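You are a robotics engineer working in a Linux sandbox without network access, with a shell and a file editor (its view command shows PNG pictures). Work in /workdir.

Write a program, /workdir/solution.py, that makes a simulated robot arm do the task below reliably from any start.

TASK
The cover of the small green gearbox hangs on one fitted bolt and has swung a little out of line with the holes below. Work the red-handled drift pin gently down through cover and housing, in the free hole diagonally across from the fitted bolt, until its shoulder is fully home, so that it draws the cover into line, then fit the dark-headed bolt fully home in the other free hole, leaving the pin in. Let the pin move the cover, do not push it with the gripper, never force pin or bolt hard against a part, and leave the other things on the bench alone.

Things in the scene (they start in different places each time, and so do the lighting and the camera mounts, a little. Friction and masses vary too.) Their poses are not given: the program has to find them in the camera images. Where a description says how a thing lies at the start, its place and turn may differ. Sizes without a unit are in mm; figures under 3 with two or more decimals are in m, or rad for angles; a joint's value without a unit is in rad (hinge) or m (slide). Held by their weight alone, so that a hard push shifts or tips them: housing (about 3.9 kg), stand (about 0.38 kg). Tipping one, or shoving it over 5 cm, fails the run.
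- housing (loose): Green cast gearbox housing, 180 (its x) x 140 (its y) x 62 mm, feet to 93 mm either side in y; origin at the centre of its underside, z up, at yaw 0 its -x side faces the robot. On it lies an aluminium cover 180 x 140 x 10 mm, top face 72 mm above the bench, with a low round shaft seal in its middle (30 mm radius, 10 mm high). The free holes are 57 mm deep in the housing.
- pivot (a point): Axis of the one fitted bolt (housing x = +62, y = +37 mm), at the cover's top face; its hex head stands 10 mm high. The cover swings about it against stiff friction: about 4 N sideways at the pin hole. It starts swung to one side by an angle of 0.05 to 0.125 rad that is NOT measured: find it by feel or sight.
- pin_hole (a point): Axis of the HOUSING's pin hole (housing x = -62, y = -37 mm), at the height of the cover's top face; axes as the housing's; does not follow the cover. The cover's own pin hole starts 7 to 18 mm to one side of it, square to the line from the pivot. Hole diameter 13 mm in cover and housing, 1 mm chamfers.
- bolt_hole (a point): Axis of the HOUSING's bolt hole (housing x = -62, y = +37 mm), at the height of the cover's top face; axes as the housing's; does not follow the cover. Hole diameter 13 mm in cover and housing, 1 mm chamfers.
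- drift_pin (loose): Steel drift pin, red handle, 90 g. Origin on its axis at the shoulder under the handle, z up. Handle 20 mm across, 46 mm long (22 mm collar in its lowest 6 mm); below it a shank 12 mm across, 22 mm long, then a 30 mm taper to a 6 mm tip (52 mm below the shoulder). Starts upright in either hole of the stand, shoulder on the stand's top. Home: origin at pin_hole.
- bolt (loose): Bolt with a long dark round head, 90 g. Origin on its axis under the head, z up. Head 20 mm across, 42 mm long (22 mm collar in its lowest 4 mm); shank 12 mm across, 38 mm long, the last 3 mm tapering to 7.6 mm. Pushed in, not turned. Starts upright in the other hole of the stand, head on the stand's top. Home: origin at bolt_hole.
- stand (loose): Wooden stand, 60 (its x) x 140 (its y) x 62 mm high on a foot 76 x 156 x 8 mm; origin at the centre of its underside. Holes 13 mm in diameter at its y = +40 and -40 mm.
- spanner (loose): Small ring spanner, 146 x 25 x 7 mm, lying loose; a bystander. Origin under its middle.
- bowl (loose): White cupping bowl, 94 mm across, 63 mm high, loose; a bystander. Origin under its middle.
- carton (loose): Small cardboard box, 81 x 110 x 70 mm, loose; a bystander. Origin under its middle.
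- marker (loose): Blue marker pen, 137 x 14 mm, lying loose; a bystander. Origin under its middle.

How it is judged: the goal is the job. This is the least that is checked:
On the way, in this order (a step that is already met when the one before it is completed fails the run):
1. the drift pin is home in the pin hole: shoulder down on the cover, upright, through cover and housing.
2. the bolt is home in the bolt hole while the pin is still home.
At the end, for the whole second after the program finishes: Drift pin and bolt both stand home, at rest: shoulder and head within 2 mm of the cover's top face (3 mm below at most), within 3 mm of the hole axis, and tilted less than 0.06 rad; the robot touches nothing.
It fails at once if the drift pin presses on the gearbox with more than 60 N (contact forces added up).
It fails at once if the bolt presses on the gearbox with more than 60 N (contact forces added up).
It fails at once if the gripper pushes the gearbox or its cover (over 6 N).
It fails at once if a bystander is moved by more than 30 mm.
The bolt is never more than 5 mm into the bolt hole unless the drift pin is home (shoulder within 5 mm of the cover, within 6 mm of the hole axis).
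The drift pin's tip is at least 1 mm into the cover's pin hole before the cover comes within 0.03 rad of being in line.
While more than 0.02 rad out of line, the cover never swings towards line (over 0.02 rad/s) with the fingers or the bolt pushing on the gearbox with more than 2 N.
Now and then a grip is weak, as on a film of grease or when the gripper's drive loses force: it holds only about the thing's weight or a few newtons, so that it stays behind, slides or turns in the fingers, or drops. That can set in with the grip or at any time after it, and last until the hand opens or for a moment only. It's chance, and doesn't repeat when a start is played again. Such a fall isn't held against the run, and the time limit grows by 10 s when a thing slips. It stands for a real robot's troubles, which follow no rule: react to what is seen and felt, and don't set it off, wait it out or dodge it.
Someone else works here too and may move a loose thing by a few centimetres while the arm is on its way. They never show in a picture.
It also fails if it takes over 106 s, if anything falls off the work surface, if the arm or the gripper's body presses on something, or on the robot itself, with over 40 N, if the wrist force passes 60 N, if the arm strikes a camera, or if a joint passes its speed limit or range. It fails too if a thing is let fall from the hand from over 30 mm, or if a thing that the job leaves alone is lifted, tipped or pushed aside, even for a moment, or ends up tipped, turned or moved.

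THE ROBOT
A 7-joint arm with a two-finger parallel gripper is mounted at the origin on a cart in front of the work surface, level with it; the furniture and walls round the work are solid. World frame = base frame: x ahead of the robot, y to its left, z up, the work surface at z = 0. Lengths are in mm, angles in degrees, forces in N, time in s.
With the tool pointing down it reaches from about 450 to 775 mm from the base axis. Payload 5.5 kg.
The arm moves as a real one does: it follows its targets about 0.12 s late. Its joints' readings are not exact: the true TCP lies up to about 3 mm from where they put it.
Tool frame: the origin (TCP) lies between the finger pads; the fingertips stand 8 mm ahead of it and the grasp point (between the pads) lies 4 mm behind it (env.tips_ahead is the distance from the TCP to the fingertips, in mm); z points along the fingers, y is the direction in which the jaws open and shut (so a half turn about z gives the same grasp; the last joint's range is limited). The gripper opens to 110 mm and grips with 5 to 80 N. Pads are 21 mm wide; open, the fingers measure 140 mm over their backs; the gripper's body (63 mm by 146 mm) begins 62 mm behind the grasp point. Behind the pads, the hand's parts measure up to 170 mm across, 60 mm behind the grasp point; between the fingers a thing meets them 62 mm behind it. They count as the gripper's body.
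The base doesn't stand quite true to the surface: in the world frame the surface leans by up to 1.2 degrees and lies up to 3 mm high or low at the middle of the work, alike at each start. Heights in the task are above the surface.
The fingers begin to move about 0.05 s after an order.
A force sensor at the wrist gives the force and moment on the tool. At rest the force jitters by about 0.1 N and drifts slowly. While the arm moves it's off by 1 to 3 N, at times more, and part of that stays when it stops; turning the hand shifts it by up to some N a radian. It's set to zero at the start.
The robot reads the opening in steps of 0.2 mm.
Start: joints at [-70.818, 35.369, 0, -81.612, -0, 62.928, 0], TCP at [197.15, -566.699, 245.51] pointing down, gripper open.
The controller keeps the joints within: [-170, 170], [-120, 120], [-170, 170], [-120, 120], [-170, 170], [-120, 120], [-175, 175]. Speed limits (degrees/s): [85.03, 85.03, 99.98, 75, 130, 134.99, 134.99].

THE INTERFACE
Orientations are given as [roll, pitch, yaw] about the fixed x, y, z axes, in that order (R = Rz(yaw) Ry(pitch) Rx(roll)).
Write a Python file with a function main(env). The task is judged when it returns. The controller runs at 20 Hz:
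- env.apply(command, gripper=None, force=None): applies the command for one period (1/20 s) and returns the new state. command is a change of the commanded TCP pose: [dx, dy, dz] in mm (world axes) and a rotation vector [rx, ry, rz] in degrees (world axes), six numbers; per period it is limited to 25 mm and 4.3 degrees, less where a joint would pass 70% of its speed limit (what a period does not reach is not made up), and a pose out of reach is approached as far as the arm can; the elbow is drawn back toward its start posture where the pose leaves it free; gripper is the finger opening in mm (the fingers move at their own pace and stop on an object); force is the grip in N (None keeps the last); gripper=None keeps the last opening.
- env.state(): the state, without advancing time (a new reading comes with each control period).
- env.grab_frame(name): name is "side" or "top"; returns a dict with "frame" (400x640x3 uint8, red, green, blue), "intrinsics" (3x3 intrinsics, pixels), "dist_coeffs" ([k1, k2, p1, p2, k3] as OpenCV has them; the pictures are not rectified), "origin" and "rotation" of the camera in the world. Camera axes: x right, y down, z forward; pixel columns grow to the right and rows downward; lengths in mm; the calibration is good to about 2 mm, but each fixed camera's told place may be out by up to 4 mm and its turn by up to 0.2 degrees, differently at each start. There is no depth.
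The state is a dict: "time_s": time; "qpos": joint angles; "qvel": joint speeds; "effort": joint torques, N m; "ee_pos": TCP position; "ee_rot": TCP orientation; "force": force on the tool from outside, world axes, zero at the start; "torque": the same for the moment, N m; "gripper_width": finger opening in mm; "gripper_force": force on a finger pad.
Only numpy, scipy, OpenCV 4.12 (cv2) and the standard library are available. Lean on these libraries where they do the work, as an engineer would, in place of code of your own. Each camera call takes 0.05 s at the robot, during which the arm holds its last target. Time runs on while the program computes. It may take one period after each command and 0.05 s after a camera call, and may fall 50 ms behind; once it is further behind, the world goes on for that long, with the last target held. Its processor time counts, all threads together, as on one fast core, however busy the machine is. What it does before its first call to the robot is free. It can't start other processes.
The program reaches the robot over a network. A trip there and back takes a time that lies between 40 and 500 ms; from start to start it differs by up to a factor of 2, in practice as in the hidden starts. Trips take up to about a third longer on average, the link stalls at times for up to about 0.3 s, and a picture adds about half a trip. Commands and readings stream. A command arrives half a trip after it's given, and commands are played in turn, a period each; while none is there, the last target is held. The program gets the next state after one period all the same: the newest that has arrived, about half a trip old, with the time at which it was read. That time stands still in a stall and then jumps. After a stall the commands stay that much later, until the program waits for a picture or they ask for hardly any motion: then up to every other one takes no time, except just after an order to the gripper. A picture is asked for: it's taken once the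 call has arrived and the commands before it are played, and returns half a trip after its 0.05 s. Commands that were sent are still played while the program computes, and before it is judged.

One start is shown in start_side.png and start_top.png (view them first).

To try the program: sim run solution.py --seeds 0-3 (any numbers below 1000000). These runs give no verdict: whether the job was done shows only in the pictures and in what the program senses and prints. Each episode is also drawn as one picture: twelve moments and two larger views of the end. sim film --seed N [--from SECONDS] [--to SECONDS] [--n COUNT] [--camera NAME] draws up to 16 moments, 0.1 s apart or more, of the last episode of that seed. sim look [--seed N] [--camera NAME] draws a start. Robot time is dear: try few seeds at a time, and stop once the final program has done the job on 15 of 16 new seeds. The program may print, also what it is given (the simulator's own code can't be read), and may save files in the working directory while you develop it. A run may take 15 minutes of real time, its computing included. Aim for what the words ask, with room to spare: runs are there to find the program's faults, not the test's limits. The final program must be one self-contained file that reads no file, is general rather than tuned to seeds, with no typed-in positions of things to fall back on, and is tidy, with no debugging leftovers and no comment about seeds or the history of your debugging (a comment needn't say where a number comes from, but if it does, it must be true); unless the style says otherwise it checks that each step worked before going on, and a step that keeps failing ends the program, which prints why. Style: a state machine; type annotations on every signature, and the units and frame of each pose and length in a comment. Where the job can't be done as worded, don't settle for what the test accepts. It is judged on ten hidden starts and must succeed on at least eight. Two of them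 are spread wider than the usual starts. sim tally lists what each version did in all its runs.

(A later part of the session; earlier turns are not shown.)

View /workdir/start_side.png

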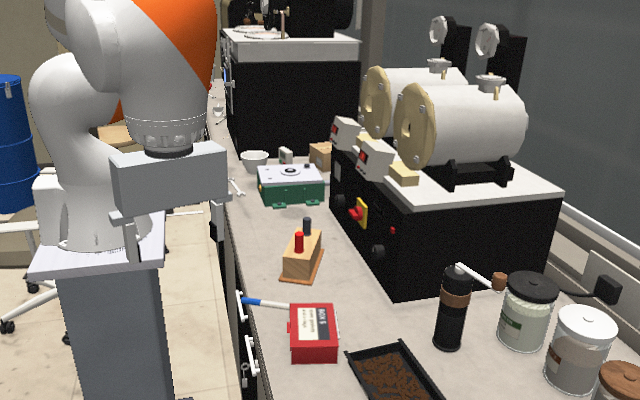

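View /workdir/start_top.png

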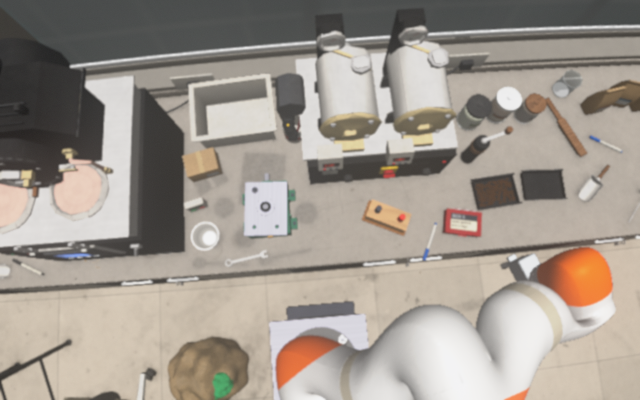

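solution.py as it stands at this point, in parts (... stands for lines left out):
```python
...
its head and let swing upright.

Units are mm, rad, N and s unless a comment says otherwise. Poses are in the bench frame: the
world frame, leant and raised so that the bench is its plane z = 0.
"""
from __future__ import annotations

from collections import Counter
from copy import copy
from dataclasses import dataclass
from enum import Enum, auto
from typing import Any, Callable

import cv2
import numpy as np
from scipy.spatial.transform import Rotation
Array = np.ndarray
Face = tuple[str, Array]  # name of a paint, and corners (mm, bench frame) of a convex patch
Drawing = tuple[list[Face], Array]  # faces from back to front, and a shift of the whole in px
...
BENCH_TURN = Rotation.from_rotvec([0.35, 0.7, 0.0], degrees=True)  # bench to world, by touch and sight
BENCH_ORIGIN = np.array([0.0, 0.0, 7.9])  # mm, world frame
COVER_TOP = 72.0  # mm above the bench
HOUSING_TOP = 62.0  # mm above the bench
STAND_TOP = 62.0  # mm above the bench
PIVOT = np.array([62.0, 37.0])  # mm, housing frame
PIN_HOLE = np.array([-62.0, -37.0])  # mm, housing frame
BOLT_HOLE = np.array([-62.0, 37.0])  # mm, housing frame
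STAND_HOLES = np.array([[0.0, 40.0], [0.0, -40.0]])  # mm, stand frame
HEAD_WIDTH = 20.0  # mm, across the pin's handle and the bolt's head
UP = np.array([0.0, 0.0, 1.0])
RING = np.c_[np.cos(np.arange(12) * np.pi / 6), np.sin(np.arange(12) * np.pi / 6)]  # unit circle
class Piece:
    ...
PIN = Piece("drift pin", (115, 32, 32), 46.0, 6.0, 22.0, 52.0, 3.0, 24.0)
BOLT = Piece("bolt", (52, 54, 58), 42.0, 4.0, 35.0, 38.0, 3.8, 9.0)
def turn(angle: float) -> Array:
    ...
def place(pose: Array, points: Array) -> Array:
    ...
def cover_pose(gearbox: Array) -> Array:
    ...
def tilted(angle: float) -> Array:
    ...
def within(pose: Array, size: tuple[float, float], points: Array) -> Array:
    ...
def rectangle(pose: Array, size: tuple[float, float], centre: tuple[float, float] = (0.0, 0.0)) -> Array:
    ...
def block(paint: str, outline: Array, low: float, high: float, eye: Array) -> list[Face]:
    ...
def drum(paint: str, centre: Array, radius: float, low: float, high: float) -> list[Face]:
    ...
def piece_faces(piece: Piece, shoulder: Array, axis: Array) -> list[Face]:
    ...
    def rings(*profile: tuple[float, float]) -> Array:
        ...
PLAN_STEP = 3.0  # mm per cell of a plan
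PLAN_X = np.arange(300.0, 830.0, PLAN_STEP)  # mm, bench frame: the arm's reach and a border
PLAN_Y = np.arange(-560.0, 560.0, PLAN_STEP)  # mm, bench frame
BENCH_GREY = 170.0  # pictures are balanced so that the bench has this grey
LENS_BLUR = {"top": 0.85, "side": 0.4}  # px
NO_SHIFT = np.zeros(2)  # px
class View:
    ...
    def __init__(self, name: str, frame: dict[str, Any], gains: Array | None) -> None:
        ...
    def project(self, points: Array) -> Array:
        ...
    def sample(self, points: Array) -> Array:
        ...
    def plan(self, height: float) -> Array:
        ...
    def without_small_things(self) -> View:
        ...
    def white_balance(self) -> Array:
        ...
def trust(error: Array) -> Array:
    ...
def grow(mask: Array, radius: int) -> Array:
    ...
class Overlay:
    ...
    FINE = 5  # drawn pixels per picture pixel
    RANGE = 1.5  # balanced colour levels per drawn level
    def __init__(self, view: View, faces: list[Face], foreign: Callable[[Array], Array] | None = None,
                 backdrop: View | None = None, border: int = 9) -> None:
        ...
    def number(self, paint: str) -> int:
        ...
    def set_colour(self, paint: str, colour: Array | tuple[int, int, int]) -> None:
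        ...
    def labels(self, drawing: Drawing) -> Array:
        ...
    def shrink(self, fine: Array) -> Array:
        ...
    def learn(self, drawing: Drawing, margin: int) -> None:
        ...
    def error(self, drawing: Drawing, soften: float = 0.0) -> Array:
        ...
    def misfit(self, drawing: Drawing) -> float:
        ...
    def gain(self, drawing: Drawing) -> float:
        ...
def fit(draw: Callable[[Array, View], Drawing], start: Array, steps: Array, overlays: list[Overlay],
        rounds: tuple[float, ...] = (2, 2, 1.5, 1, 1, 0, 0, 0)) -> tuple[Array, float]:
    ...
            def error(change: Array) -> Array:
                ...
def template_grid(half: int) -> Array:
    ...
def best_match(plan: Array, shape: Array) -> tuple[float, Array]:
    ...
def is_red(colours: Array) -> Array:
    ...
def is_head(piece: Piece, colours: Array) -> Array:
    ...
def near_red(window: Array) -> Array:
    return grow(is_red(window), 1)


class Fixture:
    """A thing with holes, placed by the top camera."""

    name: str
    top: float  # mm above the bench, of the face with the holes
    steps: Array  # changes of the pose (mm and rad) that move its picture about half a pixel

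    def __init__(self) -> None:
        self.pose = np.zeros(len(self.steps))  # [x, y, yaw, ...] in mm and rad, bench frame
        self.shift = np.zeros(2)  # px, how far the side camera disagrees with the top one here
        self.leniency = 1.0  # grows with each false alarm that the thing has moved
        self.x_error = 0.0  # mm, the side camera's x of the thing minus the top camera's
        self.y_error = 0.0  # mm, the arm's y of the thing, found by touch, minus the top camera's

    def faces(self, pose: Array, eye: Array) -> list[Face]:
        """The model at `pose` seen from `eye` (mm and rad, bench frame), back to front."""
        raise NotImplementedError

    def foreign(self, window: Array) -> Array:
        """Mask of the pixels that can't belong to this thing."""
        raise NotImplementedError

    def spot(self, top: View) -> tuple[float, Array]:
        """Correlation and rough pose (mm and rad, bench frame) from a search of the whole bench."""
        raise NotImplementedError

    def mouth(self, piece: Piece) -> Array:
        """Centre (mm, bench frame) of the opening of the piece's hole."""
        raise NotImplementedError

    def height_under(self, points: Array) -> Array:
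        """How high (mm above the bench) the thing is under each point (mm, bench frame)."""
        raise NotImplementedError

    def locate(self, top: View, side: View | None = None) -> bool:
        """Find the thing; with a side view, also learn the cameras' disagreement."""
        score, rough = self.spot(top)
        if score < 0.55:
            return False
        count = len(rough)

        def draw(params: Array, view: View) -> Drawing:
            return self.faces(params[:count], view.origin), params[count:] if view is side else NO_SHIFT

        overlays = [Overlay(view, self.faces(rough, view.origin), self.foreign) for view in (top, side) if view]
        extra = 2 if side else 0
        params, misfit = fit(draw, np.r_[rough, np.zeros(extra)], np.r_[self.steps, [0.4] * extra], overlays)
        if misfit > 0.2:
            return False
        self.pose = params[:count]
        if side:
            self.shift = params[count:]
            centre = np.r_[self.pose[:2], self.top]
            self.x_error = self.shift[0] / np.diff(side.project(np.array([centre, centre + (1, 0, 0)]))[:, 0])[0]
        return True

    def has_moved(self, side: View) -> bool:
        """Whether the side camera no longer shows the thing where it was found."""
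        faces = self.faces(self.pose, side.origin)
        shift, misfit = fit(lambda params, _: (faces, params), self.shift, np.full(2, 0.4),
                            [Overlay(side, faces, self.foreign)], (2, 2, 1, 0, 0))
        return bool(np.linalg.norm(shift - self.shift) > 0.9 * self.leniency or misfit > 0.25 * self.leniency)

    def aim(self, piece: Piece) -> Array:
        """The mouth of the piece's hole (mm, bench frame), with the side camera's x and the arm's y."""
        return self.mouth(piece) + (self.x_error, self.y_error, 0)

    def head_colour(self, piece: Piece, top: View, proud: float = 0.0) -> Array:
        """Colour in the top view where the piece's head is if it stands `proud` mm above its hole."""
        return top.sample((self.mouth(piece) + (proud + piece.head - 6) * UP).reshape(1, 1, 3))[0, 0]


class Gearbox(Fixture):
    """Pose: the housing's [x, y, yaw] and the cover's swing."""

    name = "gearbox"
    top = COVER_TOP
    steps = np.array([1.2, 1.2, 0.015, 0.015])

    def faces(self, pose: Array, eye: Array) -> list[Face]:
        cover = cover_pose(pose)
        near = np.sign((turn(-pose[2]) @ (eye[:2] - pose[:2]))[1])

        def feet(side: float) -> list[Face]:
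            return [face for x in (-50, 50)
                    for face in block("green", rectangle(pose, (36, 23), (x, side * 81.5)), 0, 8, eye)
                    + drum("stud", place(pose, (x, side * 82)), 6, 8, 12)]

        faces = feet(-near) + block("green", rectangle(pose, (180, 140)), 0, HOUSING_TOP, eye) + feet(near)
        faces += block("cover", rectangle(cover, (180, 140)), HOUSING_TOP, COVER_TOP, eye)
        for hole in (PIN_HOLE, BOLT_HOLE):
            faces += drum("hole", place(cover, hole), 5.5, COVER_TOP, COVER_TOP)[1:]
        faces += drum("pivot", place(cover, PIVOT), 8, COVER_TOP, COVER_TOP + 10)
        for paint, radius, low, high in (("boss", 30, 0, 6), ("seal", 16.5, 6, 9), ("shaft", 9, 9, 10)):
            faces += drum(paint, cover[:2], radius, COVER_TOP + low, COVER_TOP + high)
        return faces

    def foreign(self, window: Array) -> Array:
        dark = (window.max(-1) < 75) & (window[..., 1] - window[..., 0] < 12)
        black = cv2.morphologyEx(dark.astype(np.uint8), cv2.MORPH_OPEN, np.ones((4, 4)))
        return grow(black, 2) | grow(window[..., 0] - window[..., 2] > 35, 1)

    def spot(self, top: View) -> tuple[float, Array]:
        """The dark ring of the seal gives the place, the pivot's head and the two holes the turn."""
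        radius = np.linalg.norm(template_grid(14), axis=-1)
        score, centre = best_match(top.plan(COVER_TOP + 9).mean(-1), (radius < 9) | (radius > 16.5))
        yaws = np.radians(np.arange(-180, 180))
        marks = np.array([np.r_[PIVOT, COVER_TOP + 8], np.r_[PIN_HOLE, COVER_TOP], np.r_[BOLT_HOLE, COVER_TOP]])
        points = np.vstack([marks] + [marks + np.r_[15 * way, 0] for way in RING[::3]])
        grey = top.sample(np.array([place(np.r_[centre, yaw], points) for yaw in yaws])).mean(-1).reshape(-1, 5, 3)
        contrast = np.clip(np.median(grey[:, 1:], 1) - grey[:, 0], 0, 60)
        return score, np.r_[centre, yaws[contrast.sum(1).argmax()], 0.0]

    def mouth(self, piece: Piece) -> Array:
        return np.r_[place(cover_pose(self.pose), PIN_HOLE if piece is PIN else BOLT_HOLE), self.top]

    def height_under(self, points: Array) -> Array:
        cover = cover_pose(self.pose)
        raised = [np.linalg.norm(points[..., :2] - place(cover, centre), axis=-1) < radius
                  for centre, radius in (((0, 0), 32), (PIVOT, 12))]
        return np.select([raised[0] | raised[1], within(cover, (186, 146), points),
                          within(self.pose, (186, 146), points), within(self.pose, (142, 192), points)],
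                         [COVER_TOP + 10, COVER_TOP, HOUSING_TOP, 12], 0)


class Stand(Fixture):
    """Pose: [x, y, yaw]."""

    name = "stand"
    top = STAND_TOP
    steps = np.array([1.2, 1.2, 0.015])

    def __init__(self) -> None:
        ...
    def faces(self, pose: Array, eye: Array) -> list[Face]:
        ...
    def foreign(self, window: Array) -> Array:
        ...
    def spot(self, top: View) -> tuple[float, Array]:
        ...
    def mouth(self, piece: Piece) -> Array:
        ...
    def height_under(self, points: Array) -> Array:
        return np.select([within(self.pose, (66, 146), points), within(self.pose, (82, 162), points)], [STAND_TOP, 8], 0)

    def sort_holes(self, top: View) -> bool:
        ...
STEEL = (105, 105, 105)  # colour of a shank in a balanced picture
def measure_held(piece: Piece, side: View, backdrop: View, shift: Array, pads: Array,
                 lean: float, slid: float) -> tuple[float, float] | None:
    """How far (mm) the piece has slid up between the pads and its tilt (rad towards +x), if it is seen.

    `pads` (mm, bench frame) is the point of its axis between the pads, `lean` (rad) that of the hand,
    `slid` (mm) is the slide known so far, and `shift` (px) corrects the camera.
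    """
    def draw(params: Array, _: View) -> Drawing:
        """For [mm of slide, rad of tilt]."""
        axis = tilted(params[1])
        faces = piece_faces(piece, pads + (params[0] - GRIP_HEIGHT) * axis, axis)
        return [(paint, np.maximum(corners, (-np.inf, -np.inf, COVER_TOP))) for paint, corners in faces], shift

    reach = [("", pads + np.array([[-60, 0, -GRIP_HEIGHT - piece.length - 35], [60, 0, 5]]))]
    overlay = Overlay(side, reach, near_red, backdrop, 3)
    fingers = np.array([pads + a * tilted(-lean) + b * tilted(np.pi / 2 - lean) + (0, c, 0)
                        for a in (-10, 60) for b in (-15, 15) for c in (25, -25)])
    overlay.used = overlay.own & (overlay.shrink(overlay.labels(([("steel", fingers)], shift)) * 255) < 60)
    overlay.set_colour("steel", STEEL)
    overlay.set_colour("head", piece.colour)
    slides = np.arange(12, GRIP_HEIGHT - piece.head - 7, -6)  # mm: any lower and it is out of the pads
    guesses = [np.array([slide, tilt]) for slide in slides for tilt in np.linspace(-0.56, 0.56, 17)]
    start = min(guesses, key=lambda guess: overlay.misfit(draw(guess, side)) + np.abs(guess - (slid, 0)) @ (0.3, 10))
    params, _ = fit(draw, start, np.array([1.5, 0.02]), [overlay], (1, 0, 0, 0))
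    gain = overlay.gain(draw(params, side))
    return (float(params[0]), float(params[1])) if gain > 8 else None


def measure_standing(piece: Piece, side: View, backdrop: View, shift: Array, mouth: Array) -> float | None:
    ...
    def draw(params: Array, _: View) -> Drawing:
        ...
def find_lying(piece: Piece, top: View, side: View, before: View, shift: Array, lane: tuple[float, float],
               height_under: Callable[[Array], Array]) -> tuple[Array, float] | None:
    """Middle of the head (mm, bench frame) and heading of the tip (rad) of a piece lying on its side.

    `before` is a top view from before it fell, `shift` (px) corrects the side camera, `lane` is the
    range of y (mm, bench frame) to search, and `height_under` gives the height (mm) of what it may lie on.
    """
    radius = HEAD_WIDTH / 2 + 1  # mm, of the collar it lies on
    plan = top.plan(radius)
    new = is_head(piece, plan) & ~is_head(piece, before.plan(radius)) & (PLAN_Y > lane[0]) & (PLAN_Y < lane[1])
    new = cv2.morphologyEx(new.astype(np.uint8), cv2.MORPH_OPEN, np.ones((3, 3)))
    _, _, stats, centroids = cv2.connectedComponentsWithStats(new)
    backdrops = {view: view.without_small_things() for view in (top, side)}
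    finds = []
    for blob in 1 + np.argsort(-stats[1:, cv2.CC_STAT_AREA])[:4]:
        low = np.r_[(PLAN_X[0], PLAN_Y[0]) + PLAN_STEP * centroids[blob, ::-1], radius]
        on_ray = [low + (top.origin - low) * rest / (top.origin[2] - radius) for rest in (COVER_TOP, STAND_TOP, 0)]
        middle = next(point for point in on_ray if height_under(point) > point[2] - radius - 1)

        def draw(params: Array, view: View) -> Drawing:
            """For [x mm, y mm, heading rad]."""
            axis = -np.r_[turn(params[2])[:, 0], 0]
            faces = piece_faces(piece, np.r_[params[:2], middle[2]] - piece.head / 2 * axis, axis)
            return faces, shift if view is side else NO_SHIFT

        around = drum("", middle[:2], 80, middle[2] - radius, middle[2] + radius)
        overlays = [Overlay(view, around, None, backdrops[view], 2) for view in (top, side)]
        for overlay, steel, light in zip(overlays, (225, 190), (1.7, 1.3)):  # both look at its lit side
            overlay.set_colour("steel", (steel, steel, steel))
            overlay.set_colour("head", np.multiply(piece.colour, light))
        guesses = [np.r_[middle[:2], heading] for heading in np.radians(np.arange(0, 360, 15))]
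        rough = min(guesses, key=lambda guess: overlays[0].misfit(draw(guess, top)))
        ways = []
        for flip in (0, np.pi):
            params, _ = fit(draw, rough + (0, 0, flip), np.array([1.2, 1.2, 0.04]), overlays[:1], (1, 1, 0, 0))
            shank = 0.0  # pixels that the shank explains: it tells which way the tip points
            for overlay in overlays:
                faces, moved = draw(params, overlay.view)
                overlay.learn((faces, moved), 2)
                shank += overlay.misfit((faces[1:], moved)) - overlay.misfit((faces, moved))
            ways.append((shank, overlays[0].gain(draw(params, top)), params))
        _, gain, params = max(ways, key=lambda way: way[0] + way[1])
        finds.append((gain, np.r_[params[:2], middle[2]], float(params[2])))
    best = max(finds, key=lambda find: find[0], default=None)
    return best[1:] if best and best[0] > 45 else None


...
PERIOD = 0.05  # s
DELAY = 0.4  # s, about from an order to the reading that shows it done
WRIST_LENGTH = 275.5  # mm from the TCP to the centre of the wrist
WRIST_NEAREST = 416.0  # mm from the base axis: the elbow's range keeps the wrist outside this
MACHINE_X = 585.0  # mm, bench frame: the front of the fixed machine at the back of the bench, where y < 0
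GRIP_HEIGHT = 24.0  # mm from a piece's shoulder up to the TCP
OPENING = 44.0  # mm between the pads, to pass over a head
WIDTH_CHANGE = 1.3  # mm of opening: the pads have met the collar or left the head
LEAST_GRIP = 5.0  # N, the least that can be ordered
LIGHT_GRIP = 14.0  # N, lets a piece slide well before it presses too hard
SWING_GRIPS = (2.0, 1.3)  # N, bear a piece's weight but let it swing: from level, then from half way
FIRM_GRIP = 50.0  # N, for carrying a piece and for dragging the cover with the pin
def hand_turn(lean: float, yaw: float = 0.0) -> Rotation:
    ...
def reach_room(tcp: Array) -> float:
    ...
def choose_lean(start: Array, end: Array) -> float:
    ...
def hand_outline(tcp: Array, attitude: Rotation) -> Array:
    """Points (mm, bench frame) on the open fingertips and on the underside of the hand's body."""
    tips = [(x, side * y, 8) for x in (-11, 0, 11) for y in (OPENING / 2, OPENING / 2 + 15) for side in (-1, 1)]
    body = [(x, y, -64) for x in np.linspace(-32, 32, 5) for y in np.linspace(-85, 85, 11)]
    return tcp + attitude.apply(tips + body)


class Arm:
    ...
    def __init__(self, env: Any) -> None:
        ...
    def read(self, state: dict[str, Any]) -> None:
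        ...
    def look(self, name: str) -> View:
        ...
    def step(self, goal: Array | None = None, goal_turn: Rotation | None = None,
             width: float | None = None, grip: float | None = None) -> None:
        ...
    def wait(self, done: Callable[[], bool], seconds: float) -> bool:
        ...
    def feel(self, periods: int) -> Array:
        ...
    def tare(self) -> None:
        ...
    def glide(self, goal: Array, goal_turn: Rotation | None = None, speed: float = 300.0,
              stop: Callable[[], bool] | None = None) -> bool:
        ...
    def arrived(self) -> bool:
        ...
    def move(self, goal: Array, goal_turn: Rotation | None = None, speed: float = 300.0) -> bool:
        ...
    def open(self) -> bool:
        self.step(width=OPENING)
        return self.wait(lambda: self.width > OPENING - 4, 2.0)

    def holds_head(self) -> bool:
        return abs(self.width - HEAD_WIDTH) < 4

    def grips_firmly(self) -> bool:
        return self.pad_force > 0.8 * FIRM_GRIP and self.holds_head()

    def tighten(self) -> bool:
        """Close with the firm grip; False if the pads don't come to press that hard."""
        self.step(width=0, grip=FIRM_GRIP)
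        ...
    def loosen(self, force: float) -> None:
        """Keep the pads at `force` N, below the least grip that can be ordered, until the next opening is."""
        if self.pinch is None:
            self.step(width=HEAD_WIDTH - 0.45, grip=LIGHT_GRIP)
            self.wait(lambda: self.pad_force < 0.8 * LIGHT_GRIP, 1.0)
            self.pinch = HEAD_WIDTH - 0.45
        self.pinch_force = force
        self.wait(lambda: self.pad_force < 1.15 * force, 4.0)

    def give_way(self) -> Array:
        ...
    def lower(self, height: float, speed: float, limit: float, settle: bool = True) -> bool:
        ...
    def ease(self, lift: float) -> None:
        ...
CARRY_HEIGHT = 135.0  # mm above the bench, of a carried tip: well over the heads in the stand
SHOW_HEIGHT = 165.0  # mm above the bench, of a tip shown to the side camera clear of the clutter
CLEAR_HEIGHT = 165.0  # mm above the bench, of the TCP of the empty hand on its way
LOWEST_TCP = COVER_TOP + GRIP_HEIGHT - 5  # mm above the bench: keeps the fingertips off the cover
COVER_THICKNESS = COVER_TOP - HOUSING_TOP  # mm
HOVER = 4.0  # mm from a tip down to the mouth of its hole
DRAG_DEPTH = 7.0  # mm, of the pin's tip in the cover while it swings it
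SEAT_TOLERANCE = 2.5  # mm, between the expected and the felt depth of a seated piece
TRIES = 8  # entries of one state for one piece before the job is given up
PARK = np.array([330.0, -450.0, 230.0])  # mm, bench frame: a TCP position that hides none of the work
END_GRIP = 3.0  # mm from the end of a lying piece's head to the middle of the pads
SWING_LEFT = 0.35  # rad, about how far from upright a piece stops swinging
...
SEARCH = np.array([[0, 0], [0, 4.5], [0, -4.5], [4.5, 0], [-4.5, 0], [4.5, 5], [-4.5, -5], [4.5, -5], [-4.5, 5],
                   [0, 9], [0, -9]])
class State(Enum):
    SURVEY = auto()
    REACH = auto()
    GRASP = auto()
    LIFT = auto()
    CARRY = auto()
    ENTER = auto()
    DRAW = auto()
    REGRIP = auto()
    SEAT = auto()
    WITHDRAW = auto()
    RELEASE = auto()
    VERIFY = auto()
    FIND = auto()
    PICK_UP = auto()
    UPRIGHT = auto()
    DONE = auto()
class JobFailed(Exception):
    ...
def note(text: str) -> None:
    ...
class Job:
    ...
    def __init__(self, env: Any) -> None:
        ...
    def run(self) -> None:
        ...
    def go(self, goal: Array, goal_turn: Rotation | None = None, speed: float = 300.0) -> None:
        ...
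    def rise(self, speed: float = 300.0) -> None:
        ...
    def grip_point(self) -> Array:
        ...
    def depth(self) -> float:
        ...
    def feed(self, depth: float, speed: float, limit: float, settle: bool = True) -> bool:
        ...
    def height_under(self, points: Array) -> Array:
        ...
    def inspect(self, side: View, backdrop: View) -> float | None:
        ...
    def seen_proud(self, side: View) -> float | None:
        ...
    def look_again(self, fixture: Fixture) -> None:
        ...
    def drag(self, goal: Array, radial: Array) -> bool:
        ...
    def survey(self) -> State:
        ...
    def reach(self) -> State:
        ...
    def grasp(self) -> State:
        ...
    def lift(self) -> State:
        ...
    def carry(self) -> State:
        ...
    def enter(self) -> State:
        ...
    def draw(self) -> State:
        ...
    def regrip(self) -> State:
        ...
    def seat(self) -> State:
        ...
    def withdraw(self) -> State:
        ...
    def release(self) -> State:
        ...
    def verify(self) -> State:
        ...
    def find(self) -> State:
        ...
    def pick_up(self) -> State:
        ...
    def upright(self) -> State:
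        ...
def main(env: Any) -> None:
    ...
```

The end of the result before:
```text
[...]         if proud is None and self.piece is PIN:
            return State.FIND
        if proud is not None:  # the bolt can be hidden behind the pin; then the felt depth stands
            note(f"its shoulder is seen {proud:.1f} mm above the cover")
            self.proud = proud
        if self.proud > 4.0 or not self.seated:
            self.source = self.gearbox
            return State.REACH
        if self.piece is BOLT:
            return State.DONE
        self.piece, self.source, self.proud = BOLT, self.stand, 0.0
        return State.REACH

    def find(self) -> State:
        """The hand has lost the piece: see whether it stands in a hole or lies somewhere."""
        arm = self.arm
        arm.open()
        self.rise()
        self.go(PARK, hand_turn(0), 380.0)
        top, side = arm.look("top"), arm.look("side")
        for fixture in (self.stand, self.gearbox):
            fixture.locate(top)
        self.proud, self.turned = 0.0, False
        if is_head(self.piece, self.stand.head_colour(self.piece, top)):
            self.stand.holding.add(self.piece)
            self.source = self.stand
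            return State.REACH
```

```bash
cd /workdir && sed -n 303,337p solution.py; echo ......; sed -n 1200,1280p solution.py; awk 'length>120{print FILENAME": "FNR}' solution.py; sim tally
```

```text

def best_match(plan: Array, shape: Array) -> tuple[float, Array]:
    """Correlation and place (mm, bench frame) of the best match of a square mask in a plan."""
    ripple = 6 * (np.indices(plan.shape).sum(0) % 2)  # keeps blank areas from correlating
    template = cv2.GaussianBlur(shape.astype(np.float32), (0, 0), 1.1)
    scores = cv2.matchTemplate((plan + ripple).astype(np.float32), template, cv2.TM_CCOEFF_NORMED)
    _, score, _, (column, row) = cv2.minMaxLoc(scores)
    return score, np.array([PLAN_X[row + len(shape) // 2], PLAN_Y[column + len(shape) // 2]])


def is_red(colours: Array) -> Array:
    return (colours[..., 0] > 1.7 * colours[..., 1]) & (colours[..., 0] > 80)


def is_head(piece: Piece, colours: Array) -> Array:
    """Which colours of the top view may be the piece's head."""
    if piece is PIN:
        return is_red(colours)
    return (colours.mean(-1) < 125) & (np.abs(colours[..., 0] - colours[..., 1]) < 20)


def near_red(window: Array) -> Array:
    return grow(is_red(window), 1)


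class Fixture:
    """A thing with holes, placed by the top camera."""

    name: str
    top: float  # mm above the bench, of the face with the holes
    steps: Array  # changes of the pose (mm and rad) that move its picture about half a pixel

    def __init__(self) -> None:
        self.pose = np.zeros(len(self.steps))  # [x, y, yaw, ...] in mm and rad, bench frame
        self.shift = np.zeros(2)  # px, how far the side camera disagrees with the top one here
......
            return State.REACH
        proud = self.seen_proud(side) if self.empty_hole else None
        over_hole = is_head(self.piece, self.gearbox.head_colour(self.piece, top, proud or 0.0))
        if proud is None or not over_hole:
            shift = (self.stand.shift + self.gearbox.shift) / 2  # px
            # mm, bench frame: the stretch of y that is clear of bystanders and of the parked hand
            lane = (max(self.stand.pose[1] - 90, PARK[1] + 40), self.gearbox.pose[1] + 80)
            self.lying = find_lying(self.piece, top, side, self.first_top, shift, lane, self.height_under)
            if self.lying:
                return State.PICK_UP
        if not over_hole:
            raise JobFailed(f"the {self.piece.name} is lost")
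        self.source, self.proud = self.gearbox, proud or 0.0
        return State.REACH

    def pick_up(self) -> State:
        """Grip the lying piece across the end of its head."""
        arm = self.arm
        middle, heading = self.lying  # mm, bench frame, and rad
        yaw = (heading + np.pi / 2) % np.pi - np.pi / 2  # rad
        errors = np.mean([(thing.x_error / 2, thing.y_error) for thing in (self.stand, self.gearbox)], 0)  # mm
        # mm, bench frame: the TCP at the grip
        grip = middle + np.r_[errors - (self.piece.head / 2 - END_GRIP) * turn(heading)[:, 0], 0]
        needed = grip[0] + 90 - MACHINE_X if grip[1] < 80 else 0  # mm: here the wrist is as low as the machine
        setback = min(max(needed, 0), reach_room(grip), 70)  # mm
        attitude = hand_turn(np.arcsin(setback / WRIST_LENGTH), yaw)
        surface = middle[2] - HEAD_WIDTH / 2 - 1  # mm above the bench
        grip[2] = surface + 2.5 - hand_outline(np.zeros(3), attitude)[:, 2].min()
        outline = hand_outline(grip, attitude)
        if (outline[:, 2] < self.height_under(outline) + 2).any():
            raise JobFailed(f"the {self.piece.name} lies where the hand can't get at it")
        arm.glide(np.array([MACHINE_X - 130, grip[1], CLEAR_HEIGHT]), hand_turn(0, yaw), 380.0)
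        arm.glide(np.r_[grip[:2], CLEAR_HEIGHT], attitude)
        self.go(grip + 14 * UP)
        arm.tare()
        if not arm.lower(grip[2], 9.0, 3.0):
            return State.FIND
        for _ in range(3):
            for width in np.arange(OPENING - 6, HEAD_WIDTH - 4, -1.5):
                arm.step(width=width, grip=LIGHT_GRIP)
            arm.tighten()
            arm.feel(3)
            if arm.grips_firmly():
                return State.UPRIGHT
            arm.open()
        return State.FIND

    def upright(self) -> State:
        """Lift the head in a grip so loose that the piece swings tip down, and take it over the gearbox."""
        arm = self.arm
        self.hold = np.array([0, 0, self.piece.head - END_GRIP + self.piece.length])
        arm.glide(arm.goal + 4 * UP)
        arm.loosen(SWING_GRIPS[0])
        arm.glide(arm.goal + self.hold, speed=45.0)
        arm.loosen(SWING_GRIPS[1])
        self.rise(200.0)
        if arm.pad_force < 0.05:
            return State.FIND
        arm.glide(np.r_[MACHINE_X - 130, arm.goal[1:]], speed=200.0)
        hole = self.gearbox.aim(self.piece)  # mm, bench frame
        self.lean = min(choose_lean(hole, hole), 0.1)
        # Leaning towards the tip by the angle that it stops short of upright leaves the usual grip.
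        lean = self.lean + np.sign(np.cos(self.lying[1])) * SWING_LEFT
        x = hole[0] + WRIST_LENGTH * (np.sin(lean) - np.sin(self.lean))  # mm: keeps the wrist in reach
        self.go(np.array([x, hole[1], arm.goal[2]]), hand_turn(lean), 200.0)
        arm.tighten()
        self.turned = True
        return State.CARRY if arm.holds_head() else State.FIND


def main(env: Any) -> None:
    try:
        Job(env).run()
        print("Done: the pin and the bolt are home.")
    except JobFailed as reason:
        print(f"Stopped: {reason}.")
solution.py: 492
versions 1-6: 19 runs
version 7, dev.py: 6 runs, on seeds 10-15; peak wrist force 24 N, highest fall 0 mm, largest shift of a thing to be left alone 1 mm
version 8, dev.py: 1 runs, on seeds 2; peak wrist force 8 N, highest fall 0 mm, largest shift of a thing to be left alone 64 mm
version 9, dev.py: 1 runs, on seeds 2; peak wrist force 3 N, highest fall 17 mm, largest shift of a thing to be left alone 0 mm
version 10, dev.py: 3 runs, on seeds 2-4; peak wrist force 33 N, highest fall 117 mm, largest shift of a thing to be left alone 36 mm
version 11, dev.py: 2 runs, on seeds 3-4; peak wrist force 22 N, highest fall 106 mm, largest shift of a thing to be left alone 0 mm
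version 12, dev.py: 1 runs, on seeds 3; peak wrist force 6 N, highest fall 14 mm, largest shift of a thing to be left alone 0 mm
version 13, dev.py: 1 runs, on seeds 3; peak wrist force 3 N, highest fall 0 mm, largest shift of a thing to be left alone 0 mm
version 14, dev.py: 1 runs, on seeds 3; peak wrist force 12 N, highest fall 16 mm, largest shift of a thing to be left alone 0 mm
version 15, dev.py: 1 runs, on seeds 3; peak wrist force 6 N, highest fall 16 mm, largest shift of a thing to be left alone 0 mm
version 16, dev.py: 1 runs, on seeds 12; peak wrist force 30 N, highest fall 6 mm, largest shift of a thing to be left alone 0 mm
version 17, dev.py: 1 runs, on seeds 3; peak wrist force 18 N, highest fall 20 mm, largest shift of a thing to be left alone 0 mm
version 18, dev.py: 1 runs, on seeds 15; peak wrist force 22 N, highest fall 20 mm, largest shift of a thing to be left alone 0 mm
The program as it stands hasn't run.
```

```bash
cd /workdir && python3 - <<'EOF'
s=open('solution.py').read()
def rep(a,b):
    global s
    assert s.count(a)==1,(s.count(a),a)
    s=s.replace(a,b)
rep('''        return np.select([within(self.pose, (66, 146), points), within(self.pose, (82, 162), points)], [STAND_TOP, 8], 0)
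''','''        on_block, on_foot = (within(self.pose, size, points) for size in ((66, 146), (82, 162)))  # mm, with a margin
        return np.select([on_block, on_foot], [STAND_TOP, 8], 0)
''')
rep('''"""Keep the pads at `force` N, below the least grip that can be ordered, until the next opening is."""''',
    '''"""Steer the opening so that the pads press with `force` N, less than can be ordered as a grip."""''')
rep('from collections import Counter\n','from abc import ABC, abstractmethod\nfrom collections import Counter\n')
rep('class Fixture:\n','class Fixture(ABC):\n')
import re
s,n=re.subn(r'(    def [^\n]*\n        """[^\n]*"""\n)        raise NotImplementedError\n', r'    @abstractmethod\n\1', s)
assert n==5
rep('''    """Pose: the housing's [x, y, yaw] and the cover's swing."""''',
    '''    """Pose: the housing's [x, y, yaw] (mm and rad, bench frame) and the cover's swing (rad).

    The model's sizes and places are in mm, in the housing's or the cover's own frame.
    """''')
rep('''    """Pose: [x, y, yaw]."""''','''    """Pose: [x, y, yaw] (mm and rad, bench frame). The model's sizes are in mm, in the stand's own frame."""''')
rep('''    reach = [("", pads +''','''    # mm, bench frame: corners of the window to look in, and of the fingers, which hide part of it
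    reach = [("", pads +''')
rep('''    slides = np.arange(12, GRIP''','''    slides = np.arange(12, GRIP''')
rep('''        low = np.r_[(PLAN_X[0], PLAN_Y[0])''','''        # mm, bench frame: where the blob is if it lies on the bench, or on something higher
        low = np.r_[(PLAN_X[0], PLAN_Y[0])''')
rep("# both look at its lit side","# brighter than when upright")
rep('''    tips = [(x, side * y, 8)''','''    # mm, tool frame
    tips = [(x, side * y, 8)''')
rep('''    def grips_firmly(self)''','''    def grips_firmly(self)''')
open('solution.py','w').write(s)
EOF
awk 'length>120{print FILENAME": "FNR}' solution.py; python3 -c "import solution"; python3 -m pyflakes solution.py 2>/dev/null; sed -n 328,362p solution.py; time sim run solution.py --seeds 100-103
```

```text

class Fixture(ABC):
    """A thing with holes, placed by the top camera."""

    name: str
    top: float  # mm above the bench, of the face with the holes
    steps: Array  # changes of the pose (mm and rad) that move its picture about half a pixel

    def __init__(self) -> None:
        self.pose = np.zeros(len(self.steps))  # [x, y, yaw, ...] in mm and rad, bench frame
        self.shift = np.zeros(2)  # px, how far the side camera disagrees with the top one here
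        self.leniency = 1.0  # grows with each false alarm that the thing has moved
        self.x_error = 0.0  # mm, the side camera's x of the thing minus the top camera's
        self.y_error = 0.0  # mm, the arm's y of the thing, found by touch, minus the top camera's

    @abstractmethod
    def faces(self, pose: Array, eye: Array) -> list[Face]:
        """The model at `pose` seen from `eye` (mm and rad, bench frame), back to front."""

    @abstractmethod
    def foreign(self, window: Array) -> Array:
        """Mask of the pixels that can't belong to this thing."""

    @abstractmethod
    def spot(self, top: View) -> tuple[float, Array]:
        """Correlation and rough pose (mm and rad, bench frame) from a search of the whole bench."""

    @abstractmethod
    def mouth(self, piece: Piece) -> Array:
        """Centre (mm, bench frame) of the opening of the piece's hole."""

    @abstractmethod
    def height_under(self, points: Array) -> Array:
        """How high (mm above the bench) the thing is under each point (mm, bench frame)."""

seed 100: ran (73.12 s, 0.74 s of it while the program computed)
  peaks (forces smoothed over 0.04 s; joint_speed as a share of its limit): {'wrist_N': 23.72, 'joint_speed': 0.57}
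  printed:
      0.0 s  drift pin: SURVEY
      0.0 s  drift pin: REACH
      6.6 s  drift pin: GRASP
      9.3 s  drift pin: LIFT
     10.7 s  drift pin: CARRY
     14.4 s  drift pin: ENTER
     17.7 s  drift pin: DRAW
     18.7 s  drift pin: REGRIP
     20.6 s  drift pin: DRAW
     23.7 s  drift pin: SEAT
     28.8 s  drift pin: RELEASE
     30.6 s  drift pin: VERIFY
             its shoulder is seen 0.5 mm above the cover
     30.6 s  drift pin: REACH
     34.0 s  drift pin: GRASP
     36.3 s  drift pin: SEAT
             its shoulder is felt to land with the tip 51.7 of 52 mm down
     36.9 s  drift pin: RELEASE
     38.9 s  drift pin: VERIFY
             its shoulder is seen 0.4 mm above the cover
     38.9 s  bolt: REACH
     44.6 s  bolt: GRASP
     46.7 s  bolt: LIFT
     47.9 s  bolt: CARRY
     52.2 s  bolt: ENTER
     55.4 s  bolt: SEAT
     61.9 s  bolt: RELEASE
     63.7 s  bolt: VERIFY
             its shoulder is seen 0.0 mm above the cover
     63.7 s  bolt: REACH
     67.0 s  bolt: GRASP
     69.2 s  bolt: SEAT
             its shoulder is felt to land with the tip 38.2 of 38 mm down
     69.7 s  bolt: RELEASE
     71.4 s  bolt: VERIFY
             its shoulder is seen 0.0 mm above the cover
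    Done: the pin and the bolt are home.
seed 101: ran (53.16 s, 0.72 s of it while the program computed)
  peaks (forces smoothed over 0.04 s; joint_speed as a share of its limit): {'wrist_N': 19.63, 'joint_speed': 0.55}
  printed:
      0.0 s  drift pin: SURVEY
      0.0 s  drift pin: REACH
      6.7 s  drift pin: GRASP
      9.7 s  drift pin: LIFT
     11.2 s  drift pin: CARRY
     15.1 s  drift pin: ENTER
     18.0 s  drift pin: DRAW
     21.2 s  drift pin: SEAT
             its shoulder is felt to land with the tip 52.0 of 52 mm down
     26.1 s  drift pin: RELEASE
     27.9 s  drift pin: VERIFY
             its shoulder is seen 0.8 mm above the cover
     27.9 s  bolt: REACH
     32.6 s  bolt: GRASP
             the grip is weak
     35.7 s  bolt: GRASP
     37.4 s  bolt: LIFT
     38.6 s  bolt: CARRY
     42.0 s  bolt: ENTER
     44.9 s  bolt: SEAT
             its shoulder is felt to land with the tip 38.1 of 38 mm down
     49.8 s  bolt: RELEASE
     51.5 s  bolt: VERIFY
             its shoulder is seen 0.0 mm above the cover
    Done: the pin and the bolt are home.
seed 102: ran (55.42 s, 0.85 s of it while the program computed)
  peaks (forces smoothed over 0.04 s; joint_speed as a share of its limit): {'wrist_N': 17.97, 'joint_speed': 0.5}; upsets: ['housing was moved 26 mm at 12.2 s']
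  printed:
      0.0 s  drift pin: SURVEY
      0.0 s  drift pin: REACH
      6.7 s  drift pin: GRASP
      9.5 s  drift pin: LIFT
     10.9 s  drift pin: CARRY
     14.2 s  drift pin: ENTER
             the gearbox has moved 26 mm
     16.7 s  drift pin: CARRY
     20.2 s  drift pin: ENTER
     23.2 s  drift pin: DRAW
     25.9 s  drift pin: SEAT
             its shoulder is felt to land with the tip 52.1 of 52 mm down
     30.9 s  drift pin: RELEASE
     32.6 s  drift pin: VERIFY
             its shoulder is seen 1.0 mm above the cover
     32.6 s  bolt: REACH
     37.3 s  bolt: GRASP
     39.3 s  bolt: LIFT
     40.5 s  bolt: CARRY
     44.2 s  bolt: ENTER
     47.1 s  bolt: SEAT
             its shoulder is felt to land with the tip 38.0 of 38 mm down
     52.2 s  bolt: RELEASE
     53.8 s  bolt: VERIFY
             its shoulder is seen 0.5 mm above the cover
    Done: the pin and the bolt are home.
seed 103: ran (62.19 s, 0.94 s of it while the program computed)
  peaks (forces smoothed over 0.04 s; joint_speed as a share of its limit): {'wrist_N': 19.57, 'joint_speed': 0.5}; upsets: ['housing was moved 18 mm at 16.8 s']
  printed:
      0.0 s  drift pin: SURVEY
      0.0 s  drift pin: REACH
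      6.2 s  drift pin: GRASP
      8.4 s  drift pin: LIFT
             the grip is weak
      9.2 s  drift pin: REACH
     12.0 s  drift pin: GRASP
     13.8 s  drift pin: LIFT
     15.2 s  drift pin: CARRY
     19.1 s  drift pin: ENTER
             the gearbox has moved 18 mm
     21.8 s  drift pin: CARRY
     25.2 s  drift pin: ENTER
     28.1 s  drift pin: DRAW
     31.6 s  drift pin: SEAT
             its shoulder is felt to land with the tip 50.4 of 52 mm down
     35.7 s  drift pin: RELEASE
     37.4 s  drift pin: VERIFY
             its shoulder is seen 0.7 mm above the cover
     37.4 s  bolt: REACH
     43.1 s  bolt: GRASP
     45.4 s  bolt: LIFT
     46.7 s  bolt: CARRY
     51.2 s  bolt: ENTER
     54.1 s  bolt: SEAT
             its shoulder is felt to land with the tip 38.1 of 38 mm down
     59.0 s  bolt: RELEASE
     60.6 s  bolt: VERIFY
             its shoulder is seen 1.2 mm above the cover
    Done: the pin and the bolt are home.
seed 100 drawn, picture: /workdir/pics/film_43_100.png
seed 101 drawn, picture: /workdir/pics/film_43_101.png
seed 102 drawn, picture: /workdir/pics/film_43_102.png
seed 103 drawn, picture: /workdir/pics/film_43_103.png
4 run

real	1m25.735s
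user	0m0.022s
sys	0m0.004s
```

View /workdir/pics/film_43_100.png

View /workdir/pics/film_43_103.png

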